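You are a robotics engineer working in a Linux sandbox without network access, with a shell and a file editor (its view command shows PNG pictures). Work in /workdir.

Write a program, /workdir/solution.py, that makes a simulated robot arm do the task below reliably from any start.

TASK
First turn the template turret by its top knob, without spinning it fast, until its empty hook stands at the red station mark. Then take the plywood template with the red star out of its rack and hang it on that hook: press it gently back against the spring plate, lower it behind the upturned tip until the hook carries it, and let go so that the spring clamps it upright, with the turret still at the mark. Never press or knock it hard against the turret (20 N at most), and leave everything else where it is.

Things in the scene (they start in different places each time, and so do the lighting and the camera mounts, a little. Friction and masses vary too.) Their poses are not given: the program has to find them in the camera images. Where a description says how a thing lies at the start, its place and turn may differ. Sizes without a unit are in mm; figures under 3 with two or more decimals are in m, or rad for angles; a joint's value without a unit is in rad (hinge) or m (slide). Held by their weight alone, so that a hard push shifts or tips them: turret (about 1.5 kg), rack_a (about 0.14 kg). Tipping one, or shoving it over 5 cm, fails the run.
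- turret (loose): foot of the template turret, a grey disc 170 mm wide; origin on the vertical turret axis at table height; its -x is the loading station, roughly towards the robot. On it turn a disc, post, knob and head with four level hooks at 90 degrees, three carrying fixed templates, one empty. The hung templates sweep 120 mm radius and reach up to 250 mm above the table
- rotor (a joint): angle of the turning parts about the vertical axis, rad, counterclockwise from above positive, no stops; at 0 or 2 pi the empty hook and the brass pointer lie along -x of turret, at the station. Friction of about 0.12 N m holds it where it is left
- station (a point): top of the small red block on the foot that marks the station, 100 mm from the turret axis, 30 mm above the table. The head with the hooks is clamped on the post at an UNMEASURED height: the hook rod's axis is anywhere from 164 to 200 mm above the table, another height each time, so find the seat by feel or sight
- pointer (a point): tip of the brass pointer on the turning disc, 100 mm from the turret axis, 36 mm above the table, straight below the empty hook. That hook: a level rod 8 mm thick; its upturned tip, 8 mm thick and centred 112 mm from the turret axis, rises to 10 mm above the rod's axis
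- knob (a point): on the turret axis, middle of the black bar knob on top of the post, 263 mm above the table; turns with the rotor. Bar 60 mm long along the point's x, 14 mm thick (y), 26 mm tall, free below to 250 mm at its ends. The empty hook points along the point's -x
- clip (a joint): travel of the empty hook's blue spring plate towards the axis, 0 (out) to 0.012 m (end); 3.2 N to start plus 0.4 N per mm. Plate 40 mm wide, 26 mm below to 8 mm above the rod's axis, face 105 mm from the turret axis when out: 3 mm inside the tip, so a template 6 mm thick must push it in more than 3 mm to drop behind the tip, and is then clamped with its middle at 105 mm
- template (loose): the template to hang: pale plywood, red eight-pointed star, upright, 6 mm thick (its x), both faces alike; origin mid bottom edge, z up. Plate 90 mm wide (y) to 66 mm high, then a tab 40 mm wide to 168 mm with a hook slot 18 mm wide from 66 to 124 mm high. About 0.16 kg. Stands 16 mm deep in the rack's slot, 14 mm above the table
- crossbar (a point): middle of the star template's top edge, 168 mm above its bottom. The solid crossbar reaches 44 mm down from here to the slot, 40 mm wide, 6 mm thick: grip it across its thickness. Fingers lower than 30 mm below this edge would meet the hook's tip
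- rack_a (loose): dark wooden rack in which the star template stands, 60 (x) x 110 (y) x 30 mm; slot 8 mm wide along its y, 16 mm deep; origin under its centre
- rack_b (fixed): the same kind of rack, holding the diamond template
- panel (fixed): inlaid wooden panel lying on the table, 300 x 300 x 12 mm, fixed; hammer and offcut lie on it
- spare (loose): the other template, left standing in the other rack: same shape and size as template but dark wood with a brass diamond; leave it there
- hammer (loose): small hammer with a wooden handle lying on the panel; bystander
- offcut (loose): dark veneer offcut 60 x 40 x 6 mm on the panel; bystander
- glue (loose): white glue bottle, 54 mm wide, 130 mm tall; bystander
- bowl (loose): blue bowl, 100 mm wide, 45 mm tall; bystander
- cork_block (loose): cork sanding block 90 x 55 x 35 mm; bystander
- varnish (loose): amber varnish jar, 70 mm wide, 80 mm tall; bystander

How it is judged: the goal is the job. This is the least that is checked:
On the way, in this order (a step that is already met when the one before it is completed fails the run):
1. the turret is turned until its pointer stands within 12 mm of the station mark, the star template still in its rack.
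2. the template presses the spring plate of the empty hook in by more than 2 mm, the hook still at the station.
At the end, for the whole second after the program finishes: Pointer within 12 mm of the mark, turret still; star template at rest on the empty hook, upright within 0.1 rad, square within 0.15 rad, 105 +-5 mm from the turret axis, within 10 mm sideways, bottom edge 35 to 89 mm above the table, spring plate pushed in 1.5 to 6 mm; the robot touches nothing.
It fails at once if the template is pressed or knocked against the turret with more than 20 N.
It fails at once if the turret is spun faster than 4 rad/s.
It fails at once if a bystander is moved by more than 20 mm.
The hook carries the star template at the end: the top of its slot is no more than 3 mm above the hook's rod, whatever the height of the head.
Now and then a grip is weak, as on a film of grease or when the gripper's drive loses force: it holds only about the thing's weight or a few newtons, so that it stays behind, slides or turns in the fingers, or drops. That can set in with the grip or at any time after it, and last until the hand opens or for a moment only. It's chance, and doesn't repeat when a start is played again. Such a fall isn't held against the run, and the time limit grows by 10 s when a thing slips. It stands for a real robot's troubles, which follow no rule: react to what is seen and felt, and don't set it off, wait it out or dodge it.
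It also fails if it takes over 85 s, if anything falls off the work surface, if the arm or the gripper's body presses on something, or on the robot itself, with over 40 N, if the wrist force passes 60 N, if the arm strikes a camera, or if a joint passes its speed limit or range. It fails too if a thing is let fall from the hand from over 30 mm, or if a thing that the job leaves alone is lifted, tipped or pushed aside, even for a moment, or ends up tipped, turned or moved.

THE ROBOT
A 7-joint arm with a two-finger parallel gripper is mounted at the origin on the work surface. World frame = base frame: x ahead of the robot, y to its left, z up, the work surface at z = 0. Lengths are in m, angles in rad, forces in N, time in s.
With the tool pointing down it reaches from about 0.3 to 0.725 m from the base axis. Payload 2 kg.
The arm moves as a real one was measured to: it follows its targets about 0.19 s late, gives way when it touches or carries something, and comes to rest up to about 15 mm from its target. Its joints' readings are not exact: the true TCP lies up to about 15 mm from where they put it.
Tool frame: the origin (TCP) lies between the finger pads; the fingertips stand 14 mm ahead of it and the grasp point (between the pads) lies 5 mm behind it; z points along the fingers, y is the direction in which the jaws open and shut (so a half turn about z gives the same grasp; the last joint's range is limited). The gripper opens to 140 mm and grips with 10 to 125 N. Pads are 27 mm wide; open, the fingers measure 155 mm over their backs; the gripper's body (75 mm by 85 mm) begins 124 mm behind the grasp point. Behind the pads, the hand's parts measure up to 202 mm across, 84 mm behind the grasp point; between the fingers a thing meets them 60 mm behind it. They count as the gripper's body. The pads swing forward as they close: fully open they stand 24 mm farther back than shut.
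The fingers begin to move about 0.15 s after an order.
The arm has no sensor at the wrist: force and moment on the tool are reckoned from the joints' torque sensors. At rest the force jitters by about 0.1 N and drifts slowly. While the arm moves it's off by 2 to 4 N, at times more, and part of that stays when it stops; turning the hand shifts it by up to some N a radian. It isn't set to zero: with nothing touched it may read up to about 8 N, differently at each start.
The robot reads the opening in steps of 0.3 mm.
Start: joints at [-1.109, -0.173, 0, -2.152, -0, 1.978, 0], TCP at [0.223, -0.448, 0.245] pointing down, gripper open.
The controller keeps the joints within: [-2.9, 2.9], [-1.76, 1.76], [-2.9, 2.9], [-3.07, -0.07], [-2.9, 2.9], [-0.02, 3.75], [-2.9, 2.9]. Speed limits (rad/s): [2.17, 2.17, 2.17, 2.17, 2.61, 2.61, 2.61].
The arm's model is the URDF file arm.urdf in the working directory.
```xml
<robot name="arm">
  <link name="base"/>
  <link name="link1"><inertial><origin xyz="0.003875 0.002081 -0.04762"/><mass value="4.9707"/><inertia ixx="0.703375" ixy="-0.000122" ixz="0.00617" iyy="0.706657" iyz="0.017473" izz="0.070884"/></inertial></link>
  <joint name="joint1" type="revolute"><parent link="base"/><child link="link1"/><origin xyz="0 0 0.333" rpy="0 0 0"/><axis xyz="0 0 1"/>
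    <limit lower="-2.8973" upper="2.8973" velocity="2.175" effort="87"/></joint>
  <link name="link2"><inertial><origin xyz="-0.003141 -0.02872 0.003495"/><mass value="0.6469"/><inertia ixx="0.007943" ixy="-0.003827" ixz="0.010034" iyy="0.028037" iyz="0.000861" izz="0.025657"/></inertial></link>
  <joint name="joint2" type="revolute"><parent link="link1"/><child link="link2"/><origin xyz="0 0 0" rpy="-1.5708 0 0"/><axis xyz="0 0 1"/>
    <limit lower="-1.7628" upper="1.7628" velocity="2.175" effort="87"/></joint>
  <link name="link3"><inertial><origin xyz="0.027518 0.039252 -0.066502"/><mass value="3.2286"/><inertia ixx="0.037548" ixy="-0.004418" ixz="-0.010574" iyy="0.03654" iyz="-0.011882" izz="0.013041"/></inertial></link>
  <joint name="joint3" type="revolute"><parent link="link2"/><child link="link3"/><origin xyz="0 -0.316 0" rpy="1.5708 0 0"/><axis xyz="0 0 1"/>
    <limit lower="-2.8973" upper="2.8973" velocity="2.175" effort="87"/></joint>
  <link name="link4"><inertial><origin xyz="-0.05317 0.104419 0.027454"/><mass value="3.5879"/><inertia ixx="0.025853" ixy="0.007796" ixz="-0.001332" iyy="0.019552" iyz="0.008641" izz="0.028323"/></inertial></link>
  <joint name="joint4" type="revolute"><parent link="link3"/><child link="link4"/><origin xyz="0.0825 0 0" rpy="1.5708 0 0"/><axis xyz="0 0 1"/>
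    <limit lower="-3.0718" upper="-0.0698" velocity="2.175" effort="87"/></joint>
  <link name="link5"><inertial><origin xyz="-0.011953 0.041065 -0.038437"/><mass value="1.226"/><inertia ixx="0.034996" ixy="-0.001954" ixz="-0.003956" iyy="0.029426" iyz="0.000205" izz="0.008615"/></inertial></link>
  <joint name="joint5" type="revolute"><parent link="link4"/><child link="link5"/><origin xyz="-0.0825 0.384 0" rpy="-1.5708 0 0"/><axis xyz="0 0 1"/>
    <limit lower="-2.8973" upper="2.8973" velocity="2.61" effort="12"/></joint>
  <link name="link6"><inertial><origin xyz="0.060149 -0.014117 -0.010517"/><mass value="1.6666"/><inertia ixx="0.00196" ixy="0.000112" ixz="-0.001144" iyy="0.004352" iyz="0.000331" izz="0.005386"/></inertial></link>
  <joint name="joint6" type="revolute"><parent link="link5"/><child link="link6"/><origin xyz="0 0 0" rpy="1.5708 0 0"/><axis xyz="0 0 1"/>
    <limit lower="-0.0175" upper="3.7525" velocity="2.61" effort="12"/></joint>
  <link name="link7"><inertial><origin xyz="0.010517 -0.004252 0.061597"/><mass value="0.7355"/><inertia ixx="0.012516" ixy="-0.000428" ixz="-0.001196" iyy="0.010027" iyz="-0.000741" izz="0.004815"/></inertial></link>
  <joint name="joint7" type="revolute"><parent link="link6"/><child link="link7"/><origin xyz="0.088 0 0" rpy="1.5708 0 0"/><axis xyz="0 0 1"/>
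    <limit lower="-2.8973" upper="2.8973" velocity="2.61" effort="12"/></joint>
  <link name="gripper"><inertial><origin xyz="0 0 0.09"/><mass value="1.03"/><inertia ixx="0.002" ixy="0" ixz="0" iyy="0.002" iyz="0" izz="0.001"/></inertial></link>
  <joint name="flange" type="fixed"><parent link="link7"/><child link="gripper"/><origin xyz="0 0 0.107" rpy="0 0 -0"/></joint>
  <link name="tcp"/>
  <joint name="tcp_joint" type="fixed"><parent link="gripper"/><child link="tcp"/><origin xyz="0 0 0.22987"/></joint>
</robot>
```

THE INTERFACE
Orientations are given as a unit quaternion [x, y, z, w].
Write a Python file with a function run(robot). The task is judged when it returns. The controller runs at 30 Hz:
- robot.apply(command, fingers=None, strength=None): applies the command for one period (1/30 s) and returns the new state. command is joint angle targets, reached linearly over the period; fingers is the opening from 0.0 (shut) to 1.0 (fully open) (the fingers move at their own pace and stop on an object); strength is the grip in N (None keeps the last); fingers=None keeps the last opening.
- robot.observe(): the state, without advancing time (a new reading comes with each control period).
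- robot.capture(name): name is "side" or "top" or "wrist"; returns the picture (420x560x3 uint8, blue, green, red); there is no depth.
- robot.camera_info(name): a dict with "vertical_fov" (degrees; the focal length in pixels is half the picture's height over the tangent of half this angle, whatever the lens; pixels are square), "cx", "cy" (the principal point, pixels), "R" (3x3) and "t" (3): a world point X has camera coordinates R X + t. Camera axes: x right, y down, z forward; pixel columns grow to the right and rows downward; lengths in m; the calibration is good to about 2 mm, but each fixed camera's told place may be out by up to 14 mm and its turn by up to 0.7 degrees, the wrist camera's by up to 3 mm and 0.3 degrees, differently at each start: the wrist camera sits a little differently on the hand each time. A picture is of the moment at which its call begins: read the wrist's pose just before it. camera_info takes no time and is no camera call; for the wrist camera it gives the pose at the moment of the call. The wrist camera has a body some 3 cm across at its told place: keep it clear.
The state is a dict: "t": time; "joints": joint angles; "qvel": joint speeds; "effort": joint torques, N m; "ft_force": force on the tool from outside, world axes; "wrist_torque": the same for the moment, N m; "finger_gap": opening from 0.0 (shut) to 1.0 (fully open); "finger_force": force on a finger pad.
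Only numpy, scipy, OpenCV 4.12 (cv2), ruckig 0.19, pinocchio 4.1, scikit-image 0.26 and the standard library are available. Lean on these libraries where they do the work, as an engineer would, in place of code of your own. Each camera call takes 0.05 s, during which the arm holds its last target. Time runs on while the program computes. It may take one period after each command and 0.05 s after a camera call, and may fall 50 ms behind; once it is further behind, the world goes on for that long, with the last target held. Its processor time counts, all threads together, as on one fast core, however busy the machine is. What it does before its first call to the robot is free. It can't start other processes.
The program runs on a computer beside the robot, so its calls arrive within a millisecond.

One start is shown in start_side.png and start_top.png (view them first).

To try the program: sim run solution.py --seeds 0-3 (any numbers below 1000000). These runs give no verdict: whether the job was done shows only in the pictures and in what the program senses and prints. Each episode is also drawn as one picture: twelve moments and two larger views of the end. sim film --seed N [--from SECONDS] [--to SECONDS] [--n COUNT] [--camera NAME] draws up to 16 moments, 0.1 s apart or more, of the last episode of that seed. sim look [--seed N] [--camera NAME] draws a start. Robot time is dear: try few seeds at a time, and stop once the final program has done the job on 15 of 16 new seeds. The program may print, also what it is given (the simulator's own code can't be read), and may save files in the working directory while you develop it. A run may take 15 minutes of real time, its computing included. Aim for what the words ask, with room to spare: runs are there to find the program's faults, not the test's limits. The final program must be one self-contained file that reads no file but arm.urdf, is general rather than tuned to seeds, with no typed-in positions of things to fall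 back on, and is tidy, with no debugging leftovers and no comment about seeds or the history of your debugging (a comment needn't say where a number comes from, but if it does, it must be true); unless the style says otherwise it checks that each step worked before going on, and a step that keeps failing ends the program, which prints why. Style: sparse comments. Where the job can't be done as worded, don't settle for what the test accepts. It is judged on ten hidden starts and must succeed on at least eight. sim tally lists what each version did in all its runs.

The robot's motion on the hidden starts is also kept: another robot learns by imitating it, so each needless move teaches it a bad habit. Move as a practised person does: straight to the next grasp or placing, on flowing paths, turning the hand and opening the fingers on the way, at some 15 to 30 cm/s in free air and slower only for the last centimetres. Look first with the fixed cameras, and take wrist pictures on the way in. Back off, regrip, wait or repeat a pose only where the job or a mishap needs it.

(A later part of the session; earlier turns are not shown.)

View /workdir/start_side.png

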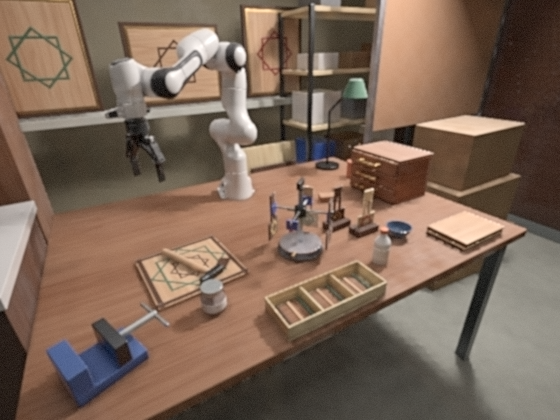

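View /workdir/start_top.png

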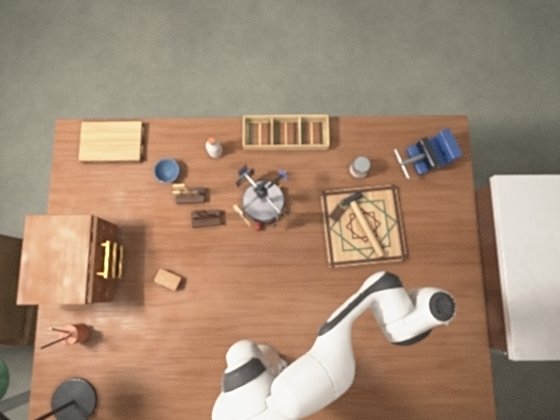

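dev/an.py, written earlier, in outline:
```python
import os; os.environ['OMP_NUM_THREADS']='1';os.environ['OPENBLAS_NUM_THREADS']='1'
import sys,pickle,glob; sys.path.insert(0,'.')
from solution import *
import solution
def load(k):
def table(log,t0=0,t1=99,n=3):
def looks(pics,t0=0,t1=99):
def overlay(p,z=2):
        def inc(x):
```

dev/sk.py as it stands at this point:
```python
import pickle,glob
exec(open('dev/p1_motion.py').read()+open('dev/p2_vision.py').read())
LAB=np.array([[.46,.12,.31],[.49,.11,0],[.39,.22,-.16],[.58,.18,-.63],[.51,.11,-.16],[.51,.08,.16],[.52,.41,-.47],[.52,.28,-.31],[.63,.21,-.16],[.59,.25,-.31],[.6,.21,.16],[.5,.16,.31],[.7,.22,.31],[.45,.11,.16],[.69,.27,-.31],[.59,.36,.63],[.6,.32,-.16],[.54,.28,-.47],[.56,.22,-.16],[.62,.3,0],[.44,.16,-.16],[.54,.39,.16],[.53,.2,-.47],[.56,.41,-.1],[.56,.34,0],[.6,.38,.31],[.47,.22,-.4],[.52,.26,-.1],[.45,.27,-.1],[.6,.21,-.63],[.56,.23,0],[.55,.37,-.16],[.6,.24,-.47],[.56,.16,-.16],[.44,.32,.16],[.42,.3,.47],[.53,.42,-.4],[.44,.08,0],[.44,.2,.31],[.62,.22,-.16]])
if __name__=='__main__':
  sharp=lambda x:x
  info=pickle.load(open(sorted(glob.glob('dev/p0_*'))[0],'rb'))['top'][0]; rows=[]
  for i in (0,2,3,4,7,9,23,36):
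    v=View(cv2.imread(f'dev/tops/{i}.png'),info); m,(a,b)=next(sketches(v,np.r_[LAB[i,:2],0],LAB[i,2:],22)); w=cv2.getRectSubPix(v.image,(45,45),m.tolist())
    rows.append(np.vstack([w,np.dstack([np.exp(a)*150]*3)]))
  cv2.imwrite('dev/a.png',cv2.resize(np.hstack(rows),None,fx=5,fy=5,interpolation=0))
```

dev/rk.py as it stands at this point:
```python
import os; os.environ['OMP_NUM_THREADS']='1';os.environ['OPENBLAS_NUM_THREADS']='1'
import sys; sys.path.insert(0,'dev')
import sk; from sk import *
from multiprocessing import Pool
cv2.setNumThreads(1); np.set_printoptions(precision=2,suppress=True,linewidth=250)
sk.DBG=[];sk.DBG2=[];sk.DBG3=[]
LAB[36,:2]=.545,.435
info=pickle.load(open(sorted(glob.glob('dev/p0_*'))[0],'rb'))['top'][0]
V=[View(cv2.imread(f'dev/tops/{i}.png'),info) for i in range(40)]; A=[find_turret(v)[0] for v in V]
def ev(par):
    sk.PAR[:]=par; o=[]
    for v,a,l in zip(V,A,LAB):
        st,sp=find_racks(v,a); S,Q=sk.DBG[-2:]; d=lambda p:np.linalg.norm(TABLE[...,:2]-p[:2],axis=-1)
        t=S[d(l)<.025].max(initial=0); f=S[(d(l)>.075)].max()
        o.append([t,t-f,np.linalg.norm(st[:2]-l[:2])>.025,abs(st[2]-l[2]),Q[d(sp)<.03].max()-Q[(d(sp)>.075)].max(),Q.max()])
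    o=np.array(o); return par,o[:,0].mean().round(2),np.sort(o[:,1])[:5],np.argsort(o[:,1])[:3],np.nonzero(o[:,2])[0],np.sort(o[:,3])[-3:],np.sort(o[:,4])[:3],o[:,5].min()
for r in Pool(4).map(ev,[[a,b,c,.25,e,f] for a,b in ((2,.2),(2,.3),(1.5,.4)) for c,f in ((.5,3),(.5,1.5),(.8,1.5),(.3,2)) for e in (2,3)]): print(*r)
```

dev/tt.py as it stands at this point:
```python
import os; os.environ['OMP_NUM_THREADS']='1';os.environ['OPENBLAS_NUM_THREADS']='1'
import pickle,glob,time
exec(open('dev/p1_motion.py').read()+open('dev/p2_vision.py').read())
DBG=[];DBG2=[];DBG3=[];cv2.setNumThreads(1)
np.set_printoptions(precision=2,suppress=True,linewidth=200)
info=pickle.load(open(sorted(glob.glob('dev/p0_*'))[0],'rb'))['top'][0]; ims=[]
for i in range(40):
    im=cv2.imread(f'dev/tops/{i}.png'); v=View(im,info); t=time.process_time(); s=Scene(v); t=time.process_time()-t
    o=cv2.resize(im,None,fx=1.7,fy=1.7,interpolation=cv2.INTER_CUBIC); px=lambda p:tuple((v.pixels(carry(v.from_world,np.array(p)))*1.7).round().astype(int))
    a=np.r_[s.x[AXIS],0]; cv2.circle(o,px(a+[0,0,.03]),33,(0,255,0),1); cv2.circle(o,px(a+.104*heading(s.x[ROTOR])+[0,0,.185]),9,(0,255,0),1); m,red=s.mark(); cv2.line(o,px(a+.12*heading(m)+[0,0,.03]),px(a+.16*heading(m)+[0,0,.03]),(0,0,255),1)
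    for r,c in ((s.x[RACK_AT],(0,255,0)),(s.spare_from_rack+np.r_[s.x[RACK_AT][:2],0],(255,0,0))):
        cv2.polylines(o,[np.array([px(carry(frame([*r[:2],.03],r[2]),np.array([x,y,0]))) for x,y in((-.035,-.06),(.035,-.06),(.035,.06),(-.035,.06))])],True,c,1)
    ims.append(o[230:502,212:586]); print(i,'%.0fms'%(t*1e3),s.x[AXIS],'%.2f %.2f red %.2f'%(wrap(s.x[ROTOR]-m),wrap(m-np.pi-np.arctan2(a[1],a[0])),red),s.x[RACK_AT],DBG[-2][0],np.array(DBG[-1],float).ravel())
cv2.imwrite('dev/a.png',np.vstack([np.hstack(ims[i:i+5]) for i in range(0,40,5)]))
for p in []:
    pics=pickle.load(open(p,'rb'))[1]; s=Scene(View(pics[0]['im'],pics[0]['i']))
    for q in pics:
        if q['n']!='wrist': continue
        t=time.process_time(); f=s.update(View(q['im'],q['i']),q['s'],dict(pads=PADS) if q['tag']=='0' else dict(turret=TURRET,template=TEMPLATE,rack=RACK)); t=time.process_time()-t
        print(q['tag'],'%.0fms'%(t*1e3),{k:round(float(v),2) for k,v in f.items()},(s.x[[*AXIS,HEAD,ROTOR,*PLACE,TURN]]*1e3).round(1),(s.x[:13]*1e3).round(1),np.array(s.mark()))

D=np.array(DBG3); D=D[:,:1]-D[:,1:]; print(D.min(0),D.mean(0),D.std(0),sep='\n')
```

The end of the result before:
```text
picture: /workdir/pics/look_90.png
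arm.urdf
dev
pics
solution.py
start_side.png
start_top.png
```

```bash
cd /workdir && cat > dev/tt.py <<'E'
import sys,time; sys.path.insert(0,'dev')
from an import *
info=pickle.load(open(sorted(glob.glob('dev/p0_*'))[0],'rb'))['top'][0]; ims=[]
from sk import LAB
for i in range(40):
    s=Scene(View(cv2.imread(f'dev/tops/{i}.png'),info)); d=np.linalg.norm(s.rack[:2]-LAB[i,:2])
    print(i,'%.0f'%(d*1e3),(s.spare[:2]-s.rack[:2])*1e3,end=' | ')
for i in range(100,140):
    im=cv2.imread(f'dev/t2/{i}.png'); v=View(im,info); s=Scene(v)
    o=cv2.resize(im,None,fx=1.7,fy=1.7,interpolation=cv2.INTER_CUBIC); px=lambda p:tuple((v.pixels(carry(v.from_world,np.array(p)))*1.7).round().astype(int))
    a=np.r_[s.x[AXIS],0]; cv2.circle(o,px(a+[0,0,.03]),33,(0,255,0),1); cv2.circle(o,px(a+.104*heading(s.x[ROTOR])+[0,0,.185]),9,(0,255,0),1); m,red=s.mark(); cv2.line(o,px(a+.12*heading(m)+[0,0,.03]),px(a+.16*heading(m)+[0,0,.03]),(0,0,255),1)
    for r,c in ((s.rack,(0,255,0)),(s.spare,(255,0,0))):
        cv2.polylines(o,[np.array([px(carry(frame([*r[:2],.03],r[2]),np.array([x,y,0]))) for x,y in((-.035,-.06),(.035,-.06),(.035,.06),(-.035,.06))])],True,c,1)
    ims.append(cv2.putText(o[230:502,212:586].copy(),str(i),(3,14),0,.5,(0,255,255)))
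cv2.imwrite('dev/a.png',np.vstack([np.hstack(ims[i:i+5]) for i in range(0,40,5)]))
E
python dev/tt.py
```

View /workdir/dev/a.png

```text
0 4 [116.0 268.0] | 1 3 [ 40.0 148.0] | 2 8 [188.0  16.0] | 3 6 [-156.0   20.0] | 4 3 [ 36.0 152.0] | 5 7 [ 68.0 316.0] | 6 4 [ -60.0 -112.0] | 7 4 [ -92.0 -200.0] | 8 3 [-136.0   20.0] | 9 12 [-172.0 -156.0] | 10 4 [-112.0   84.0] | 11 0 [132.0  24.0] | 12 6 [-276.0   72.0] | 13 3 [ 64.0 264.0] | 14 3 [-120.0   -8.0] | 15 2 [-164.0 -224.0] | 16 4 [-124.0  -84.0] | 17 13 [ -56.0 -212.0] | 18 8 [ 32.0 116.0] | 19 6 [-96.0 -16.0] | 20 6 [184.0 124.0] | 21 2 [ -36.0 -276.0] | 22 8 [ 56.0 120.0] | 23 4 [-112.0 -300.0] | 24 8 [-136.0 -288.0] | 25 6 [-100.0 -136.0] | 26 10 [180.0  72.0] | 27 9 [ 100.0 -100.0] | 28 3 [116.0 -36.0] | 29 4 [-180.0  -48.0] | 30 4 [-180.0  -80.0] | 31 3 [-120.0 -168.0] | 32 4 [-196.0   68.0] | 33 4 [ 92.0 136.0] | 34 6 [132.0 -36.0] | 35 4 [236.0 -92.0] | 36 38 [ -84.0 -216.0] | 37 4 [172.0 208.0] | 38 4 [92.0  0.0] | 39 4 [-224.0   12.0] |
```

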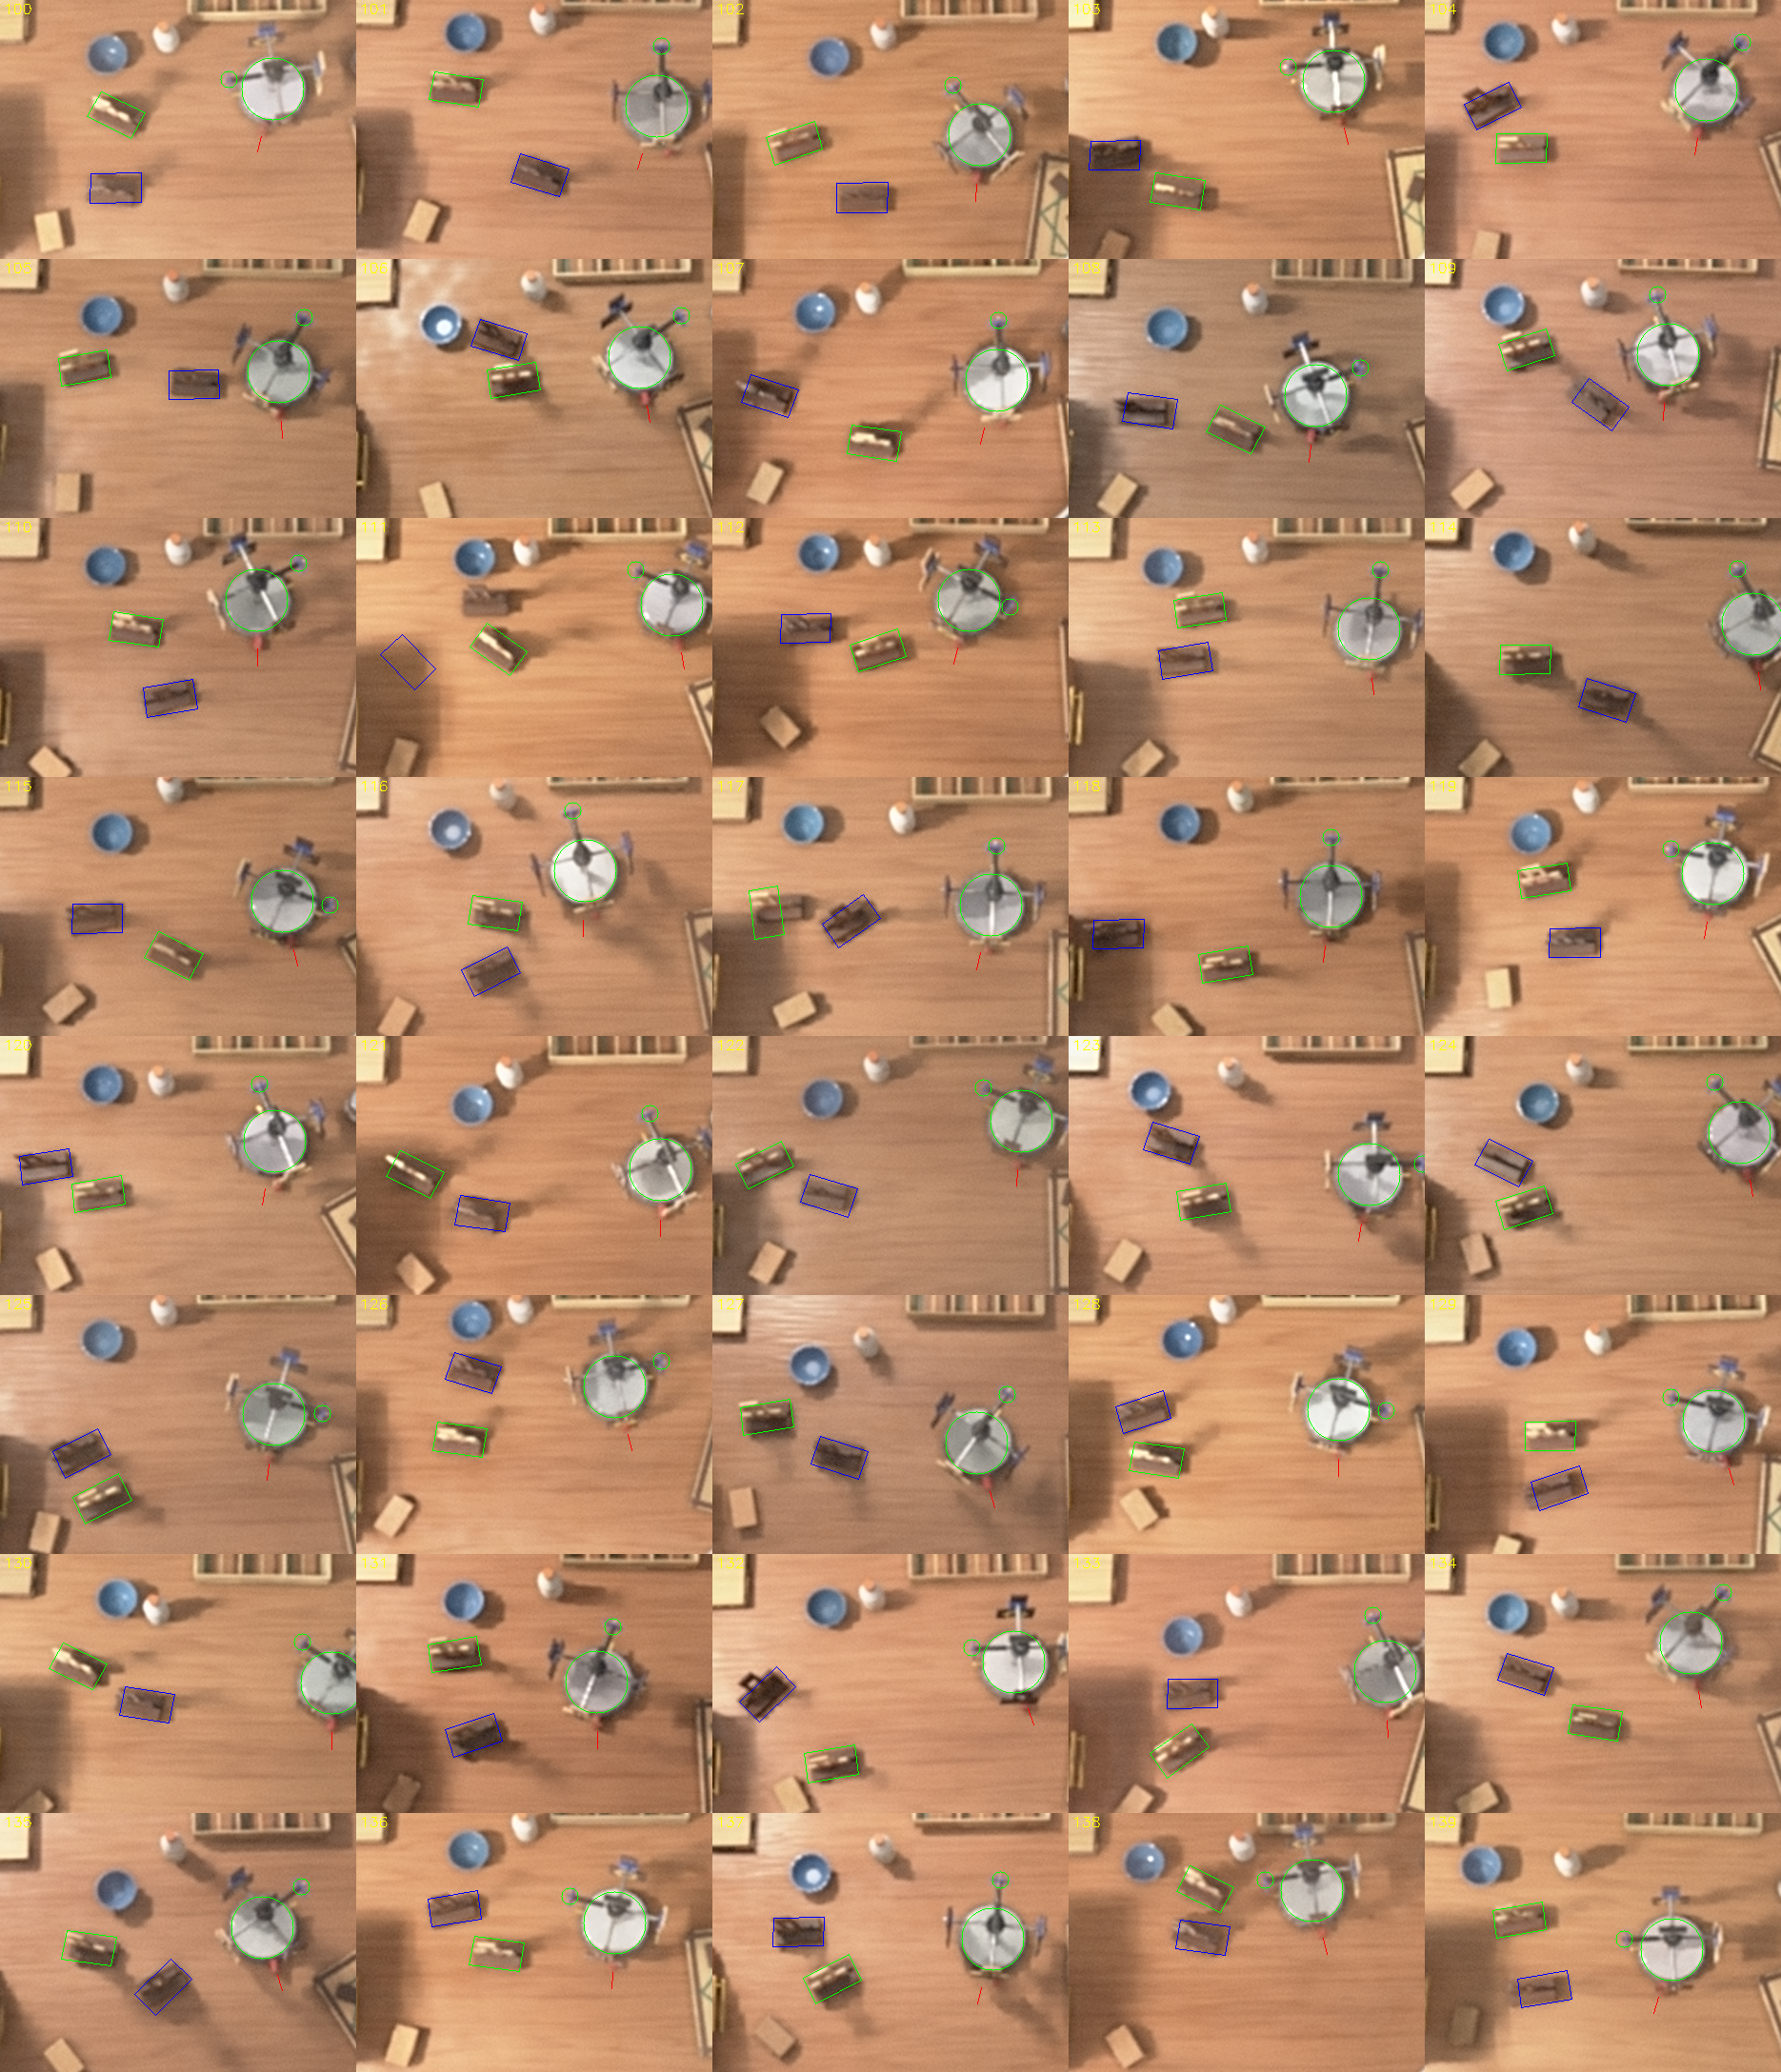

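```bash
cd /workdir && python - <<'E'
import cv2,numpy as np
ims=[cv2.resize(cv2.imread(f)[150:250,125:265],None,fx=5,fy=5,interpolation=cv2.INTER_CUBIC) for f in('dev/t2/117.png','dev/t2/111.png','dev/tops/36.png','dev/t2/132.png')]
cv2.imwrite('dev/a.png',np.vstack([np.hstack(ims[:2]),np.hstack(ims[2:])]))
E
```

View /workdir/dev/a.png

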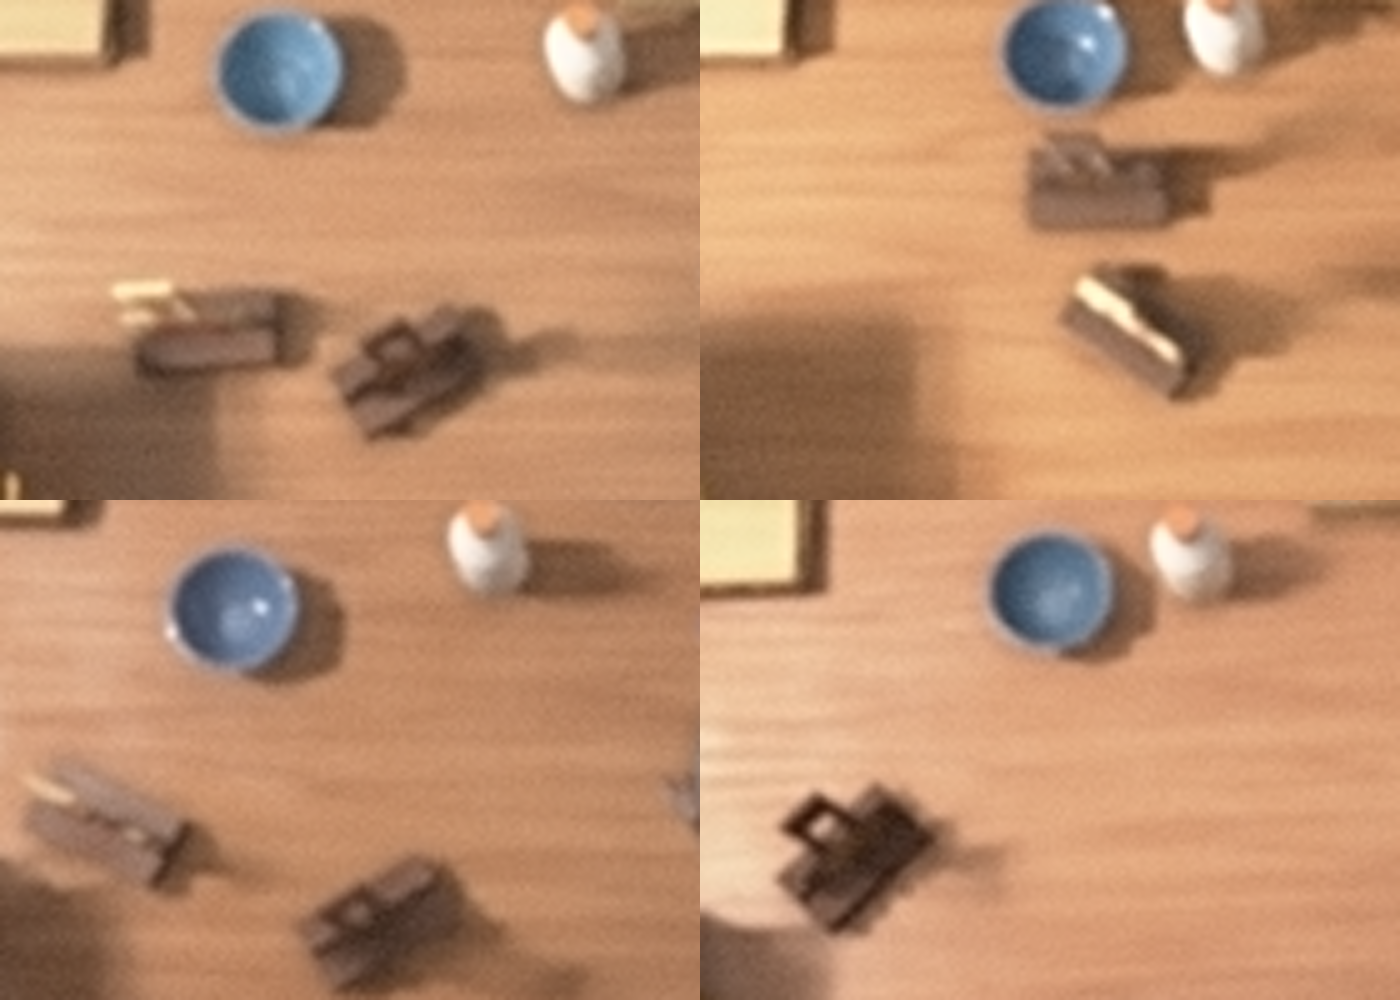

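```bash
cd /workdir && for s in $(seq 140 219); do sim look --seed $s --camera top >/tmp/o.txt; f=$(grep -o '[^ ]*\.png' /tmp/o.txt|head -1); cp $f dev/t2/$s.png; done; cp dev/tops/*.png dev/t2/; cat > dev/rk.py <<'E'
import sys; sys.path.insert(0,'dev')
from an import *
from multiprocessing import Pool
cv2.setNumThreads(1)
info=pickle.load(open(sorted(glob.glob('dev/p0_*'))[0],'rb'))['top'][0]
S=list(range(40))+list(range(100,220))
def f(i):
    s=Scene(View(cv2.imread(f'dev/t2/{i}.png'),info)); return np.r_[s.rack,s.spare,s.x[AXIS],s.x[ROTOR],s.mark()[0]]
def draw(R,ids,cols=8):
    ims=[]
    for i in ids:
        im=cv2.imread(f'dev/t2/{i}.png'); v=View(im,info); q=R[S.index(i)]
        o=cv2.resize(im,None,fx=1.5,fy=1.5,interpolation=cv2.INTER_CUBIC); px=lambda p:tuple((v.pixels(carry(v.from_world,np.array(p)))*1.5).round().astype(int))
        a=np.r_[q[6:8],0]; cv2.circle(o,px(a+.104*heading(q[8])+[0,0,.185]),9,(0,255,0),1)
        for r,c in ((q[:3],(0,255,0)),(q[3:6],(255,0,0))):
            cv2.polylines(o,[np.array([px(carry(frame([*r[:2],.03],r[2]),np.array([x,y,0]))) for x,y in((-.04,-.065),(.04,-.065),(.04,.065),(-.04,.065))])],True,c,1)
        ims.append(cv2.putText(o[215:425,187:545].copy(),str(i),(3,14),0,.5,(0,255,255)))
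    while len(ims)%cols: ims.append(ims[0]*0)
    return np.vstack([np.hstack(ims[i:i+cols]) for i in range(0,len(ims),cols)])
if __name__=='__main__':
    R=np.array(Pool(4).map(f,S)); np.save('dev/R.npy',R); cv2.imwrite('dev/a.png',draw(R,range(140,180),5)); cv2.imwrite('dev/b.png',draw(R,range(180,220),5))
E
python dev/rk.py
```

View /workdir/dev/a.png

View /workdir/dev/b.png

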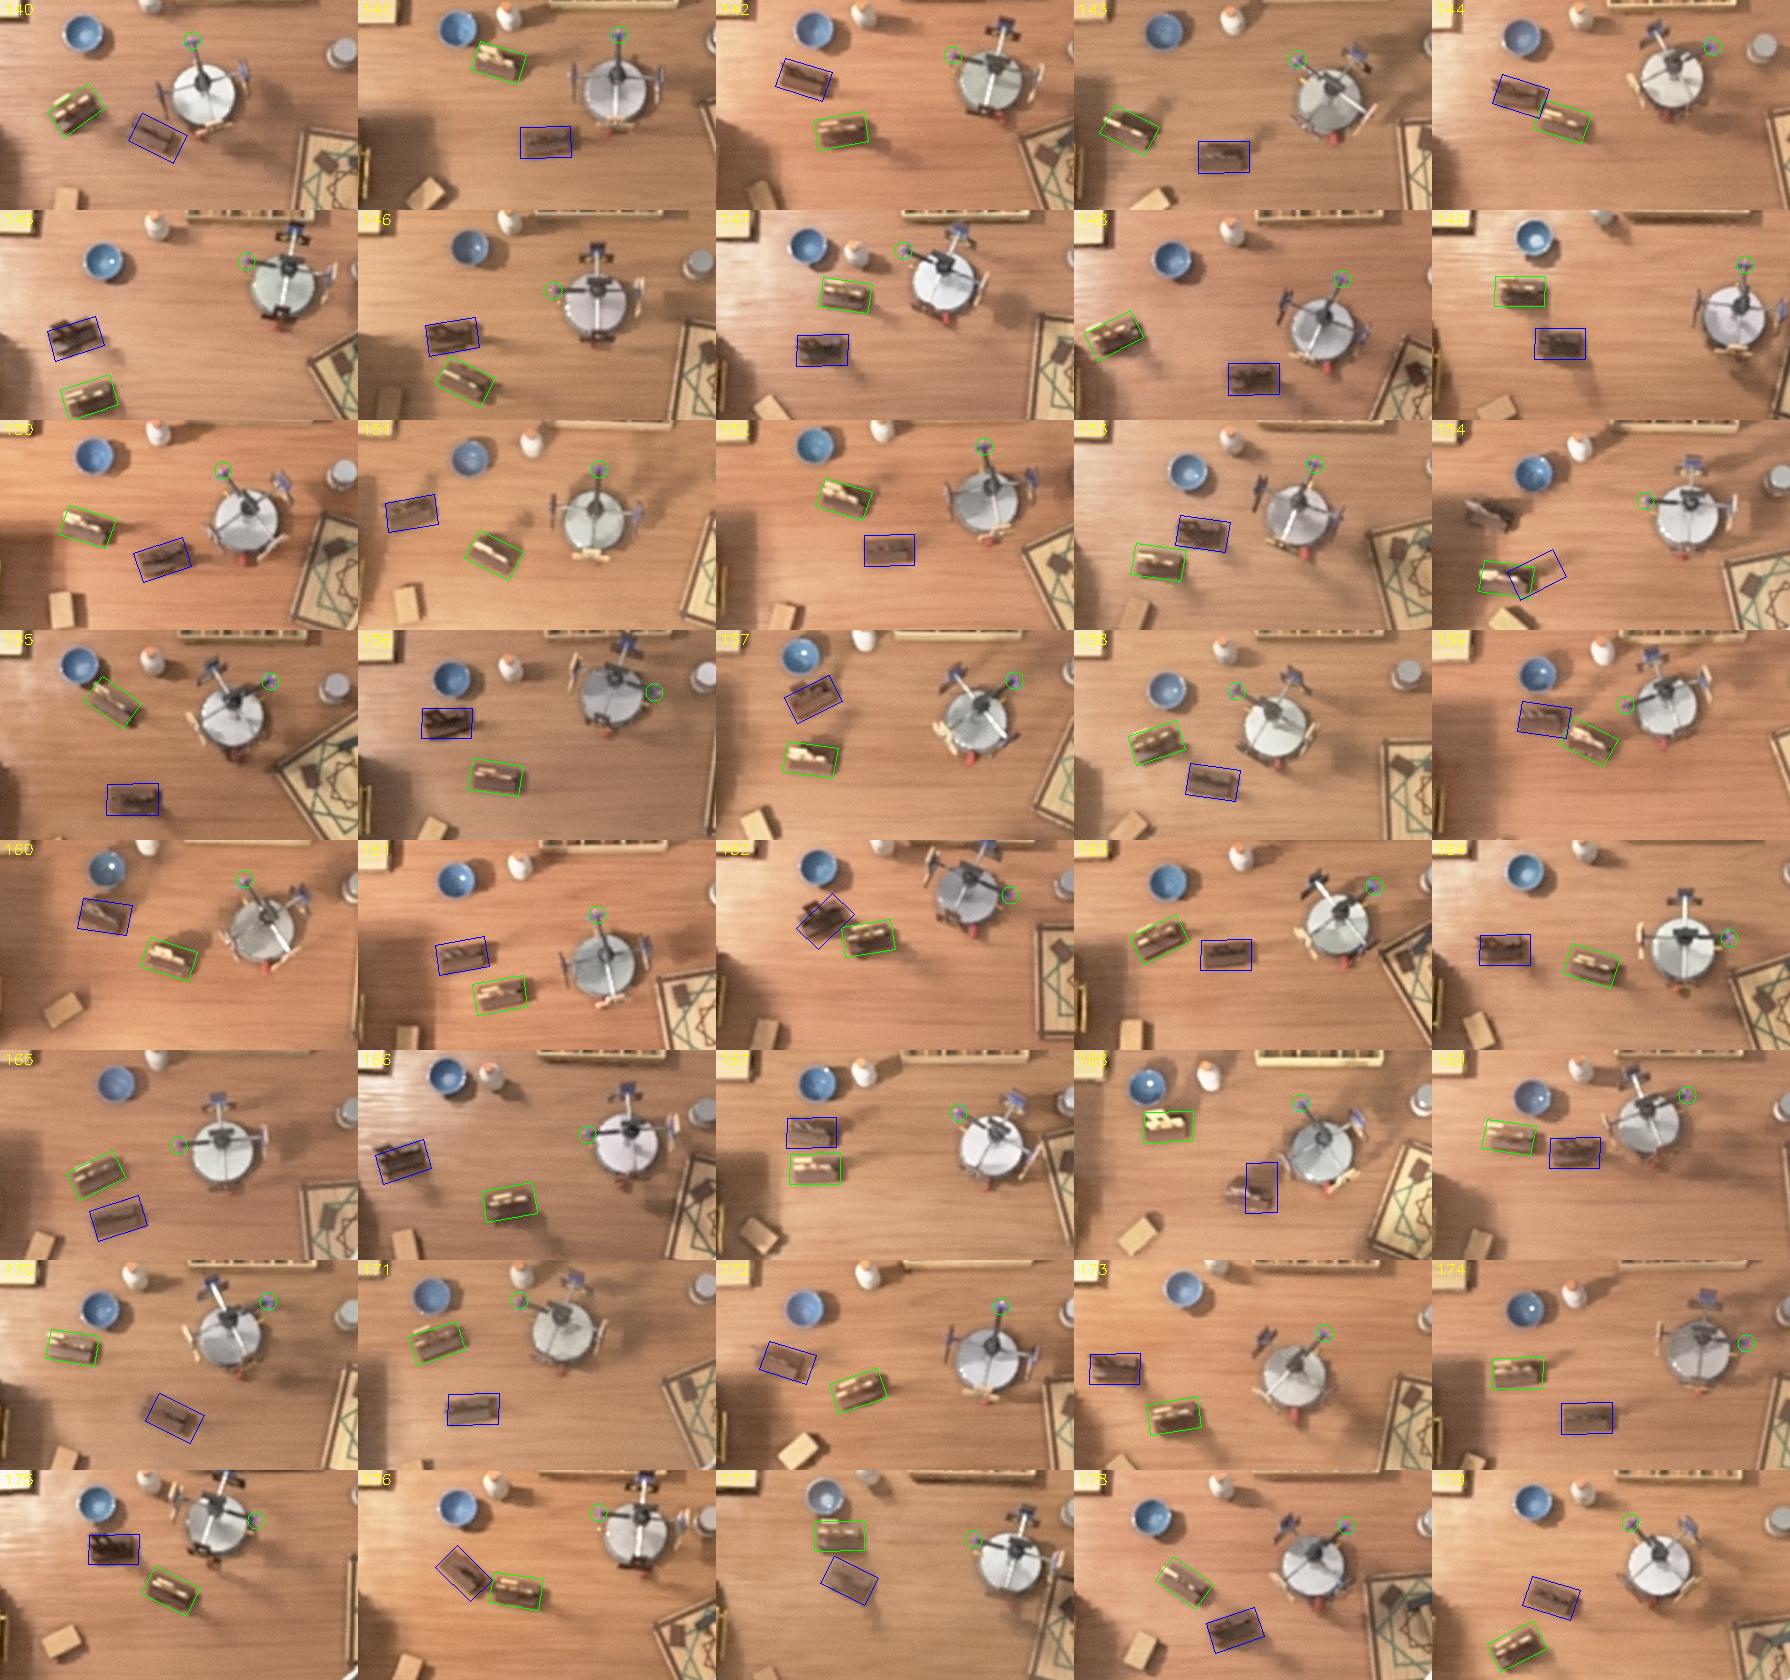

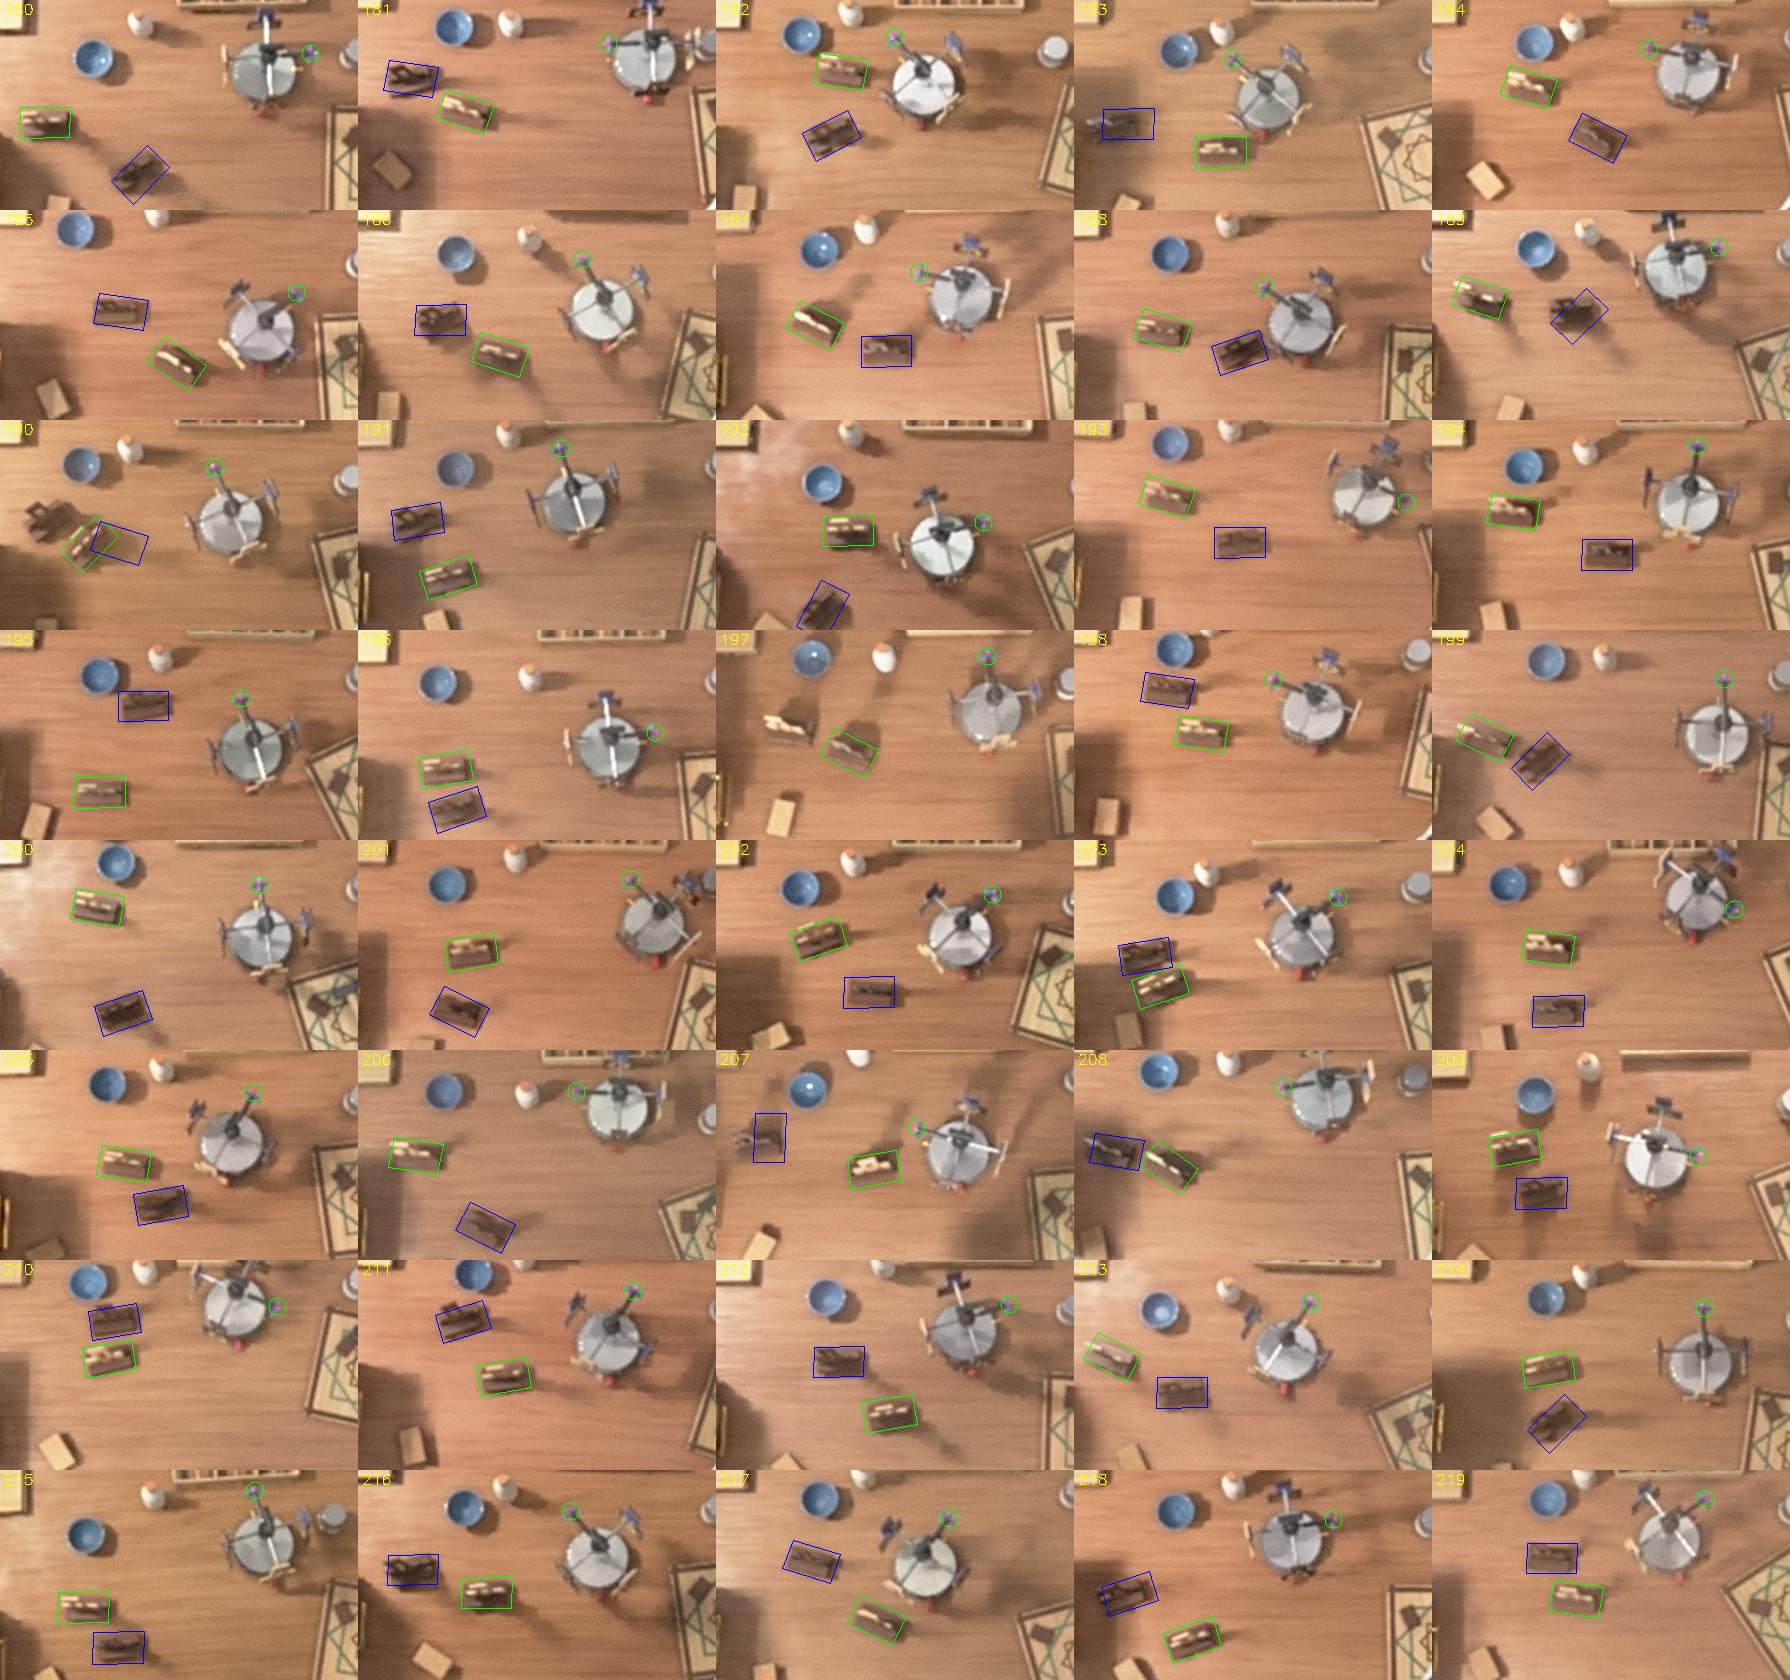

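```bash
cd /workdir && cat > dev/rk2.py <<'E'
import sys; sys.path.insert(0,'dev')
from rk import *
from scipy.optimize import minimize
R=np.load('dev/R.npy'); v0=View(np.zeros((420,560,3)),info)
def world(px,py,z=.03):
    Ti=np.linalg.inv(v0.from_world); d=Ti[:3,:3]@np.r_[(np.array([px,py])-v0.centre)/v0.focal,1]; return (Ti[:3,3]+d*(z-Ti[2,3])/d[2])[:2]
def sh(x,y): return world((x%358+187)/1.5,(y%210+215)/1.5)
def st(i,k,p,yaw): R[S.index(i),3*k:3*k+3]=[*p,yaw]
st(117,0,world(125+208/5,150+333/5),.06); st(111,1,world(125+398/5,150+192/5),0)
st(154,1,sh(1490,517),-.35); st(190,1,sh(46,520),.45); st(197,0,sh(790,731),-.25); R[S.index(197),3:6]=np.load('dev/R.npy')[S.index(197),:3]
st(168,1,sh(1248,1194),-.2); st(207,1,sh(760,1140),-.1); st(183,1,sh(1118,1124-1000),0)
yaws=np.arange(-np.pi/2,np.pi/2,np.pi/20)
N='dark_in wood_in grey_in purple_in clutter_ring dark_ring long short minside paleS paleT paleMin darkT ridgeT ridgeS yellowT yellowS yellow_in'.split()
def feats(i):
    view=View(cv2.imread(f'dev/t2/{i}.png'),info); colours=view.log_colours(TABLE)
    table=np.array([cv2.resize(median_filter(c[::8,::8],9),c.shape[::-1]) for c in colours]); b,g,r=colours-table
    dark=np.clip(-r,0,.55)*(colours[2]-colours[0]>.1); wood=np.clip(np.minimum(dark,2*(b-r)+.25),0,.45); clutter=np.clip(np.maximum(.5*np.abs(r),3*np.abs(r-b)),0,.45)
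    grey=np.clip(b-r,0,.3)*(dark>.15); purple=np.clip(b-g,0,.2)*(dark>.15); gx,gy=np.gradient(colours[2]); pale=[]; yel=[]; G=[]
    for z in (.08,.182):
        c=view.log_colours(TABLE*[1,1,0]+z*UP); b,g,r=c-table; pale.append(np.clip(np.minimum(g+.25,4*(g-r)+.15),0,.6)*(b-g<.25)); G.append(c[1]); yel.append(np.clip(g-r,0,.15)*(b-g<.15)*np.clip(3*g+1,0,1))
    dT=np.clip(-r,0,.55); F=[]
    for yaw,cells in zip(yaws,np.abs(spun(lattice(*[np.arange(-19,20)*CELL]*2,[0.]),-yaws))):
        x,y=cells[:,:2].T.reshape(2,39,39); o=np.maximum(x-.03,y-.055); ring=np.abs(o-.009)<.005; fl=(o<0)&(x>.008); Sh=(x<.003)&(abs(y-.033)<.011); T=(x<.003)&(y<.019)
        c,s=np.cos(yaw),np.sin(yaw); L=average(np.clip(abs(c*gx+s*gy),0,.12),(abs(x-.03)<.003)&(y<.05)); Q=average(np.clip(abs(c*gy-s*gx),0,.12),(abs(y-.055)<.003)&(x<.026))
        pS,pT=average(pale[0],Sh),average(pale[1],T)
        F.append([average(dark,o<0),average(wood,fl),average(grey,fl),average(purple,fl),average(clutter,ring),average(dark,ring),L,Q,np.minimum(L,Q),pS,pT,np.minimum(pS,pT),average(dT,T),
          np.clip(average(G[1],T)-average(G[1],(abs(x-.009)<.003)&(y<.019)),-.4,.4),np.clip(average(G[0],Sh)-average(G[0],(abs(x-.009)<.003)&(abs(y-.033)<.011)),-.4,.4),average(yel[1],T),average(yel[0],Sh),average(pale[0],fl)])
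    F=np.moveaxis(np.array(F),1,-1); q=R[S.index(i)]; free=REACHABLE&(np.linalg.norm(TABLE[...,:2]-q[6:8],axis=-1)>.16); out=[]
    for k in (0,1):
        d=np.linalg.norm(TABLE[...,:2]-q[3*k:3*k+2],axis=-1); a=abs(wrap(yaws-q[3*k+2],np.pi))[:,None,None]
        ok=free&((k==0)|(np.linalg.norm(TABLE[...,:2]-q[:2],axis=-1)>.075)); pos=ok&(d<.011)&(a<.25); neg=ok&((d>(.018,.025)[k])|(a>(.4,.7)[k]))
        Fn=F[neg]; keep=np.zeros(len(Fn),bool); keep[::400]=1
        for w in W0[k]: keep[np.argpartition(-(Fn@w),1500)[:1500]]=1
        out.append((F[pos],Fn[keep]))
    return out
def vec(**k): return np.array([k.get(n,0) for n in N],np.float32)
try: W0=pickle.load(open('dev/W0.pkl','rb'))
except: W0=[[vec(paleMin=2,wood_in=2,clutter_ring=-2),vec(paleS=1,paleT=1,wood_in=1,long=3,short=3)],[vec(dark_in=.5,wood_in=.5,clutter_ring=-1),vec(wood_in=1,long=3,short=3)]]
def train(D,k,use,lam=3e-4):
    sc=np.array([D[0][k][1][:,j].std() for j in use])+1e-3
    P=[(d[k][0][:,use]/sc,d[k][1][:,use]/sc) for d in D]
    def L(w):
        t=lam*w@w; g=2*lam*w
        for p,n in P:
            sp,sn=p@w,n@w; m=max(sp.max(),sn.max()); ep,en=np.exp(sp-m)+1e-300,np.exp(sn-m); t+=(np.log(ep.sum()+en.sum())-np.log(ep.sum()))/len(P); g=g+((ep@p+en@n)/(ep.sum()+en.sum())-ep@p/ep.sum())/len(P)
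        return t,g
    r=minimize(L,np.zeros(len(use)),jac=True,method='L-BFGS-B',options=dict(maxiter=80)); w=np.zeros(len(N)); w[use]=r.x/sc; return w,r.fun
def margins(D,k,w): return np.array([(d[k][0]@w).max()-(d[k][1]@w).max() for d in D])
if __name__=='__main__':
    for it in range(2):
        D=Pool(4).map(feats,S); print([S[i] for i,d in enumerate(D) if not(len(d[0][0]) and len(d[1][0]))])
        for k in (0,1):
            w,l=train(D,k,list(range(len(N)))); m=margins(D,k,w); W0[k].append(w.astype(np.float32)); print(k,'%.3f'%l,dict(zip(N,w.round().tolist())),[(S[i],round(float(m[i]),1)) for i in np.argsort(m)[:8]],np.median(m))
    pickle.dump(D,open('/tmp/D.pkl','wb')); pickle.dump(W0,open('dev/W0.pkl','wb'))
E
time python dev/rk2.py
```

```text
[]
0 0.010 {'dark_in': 17.0, 'wood_in': 20.0, 'grey_in': -13.0, 'purple_in': 95.0, 'clutter_ring': -27.0, 'dark_ring': 10.0, 'long': -16.0, 'short': 36.0, 'minside': 33.0, 'paleS': 3.0, 'paleT': 8.0, 'paleMin': 4.0, 'darkT': -11.0, 'ridgeT': -0.0, 'ridgeS': 17.0, 'yellowT': 25.0, 'yellowS': 28.0, 'yellow_in': -8.0} [(119, 3.6), (208, 3.6), (135, 3.8), (28, 4.1), (36, 4.3), (194, 4.4), (29, 4.4), (104, 4.7)] 9.502939959974308
1 0.114 {'dark_in': 47.0, 'wood_in': 31.0, 'grey_in': -30.0, 'purple_in': 120.0, 'clutter_ring': -79.0, 'dark_ring': -6.0, 'long': 48.0, 'short': 73.0, 'minside': 38.0, 'paleS': 8.0, 'paleT': 7.0, 'paleMin': 20.0, 'darkT': 4.0, 'ridgeT': -3.0, 'ridgeS': 3.0, 'yellowT': 12.0, 'yellowS': -13.0, 'yellow_in': -29.0} [(189, -2.8), (190, -1.1), (18, -0.8), (31, -0.0), (183, 0.0), (109, 0.1), (5, 0.4), (216, 0.8)] 5.789611703374867
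[]
0 0.015 {'dark_in': 11.0, 'wood_in': 15.0, 'grey_in': 14.0, 'purple_in': 58.0, 'clutter_ring': -40.0, 'dark_ring': 5.0, 'long': -24.0, 'short': 48.0, 'minside': 22.0, 'paleS': 3.0, 'paleT': 9.0, 'paleMin': 5.0, 'darkT': -11.0, 'ridgeT': -1.0, 'ridgeS': 17.0, 'yellowT': 34.0, 'yellowS': 43.0, 'yellow_in': -11.0} [(135, 3.0), (36, 3.3), (119, 3.6), (149, 4.0), (194, 4.7), (9, 5.0), (29, 5.2), (132, 5.2)] 10.075429028949612
1 0.119 {'dark_in': 46.0, 'wood_in': 36.0, 'grey_in': -25.0, 'purple_in': 107.0, 'clutter_ring': -76.0, 'dark_ring': -4.0, 'long': 43.0, 'short': 66.0, 'minside': 47.0, 'paleS': 9.0, 'paleT': 6.0, 'paleMin': 22.0, 'darkT': 3.0, 'ridgeT': -3.0, 'ridgeS': 0.0, 'yellowT': -15.0, 'yellowS': -1.0, 'yellow_in': -35.0} [(189, -3.2), (190, -1.5), (18, -1.1), (5, -0.2), (31, -0.0), (183, 0.1), (109, 0.3), (216, 0.9)] 5.926682022557692

real	2m0.210s
user	7m7.510s
sys	0m14.573s
```

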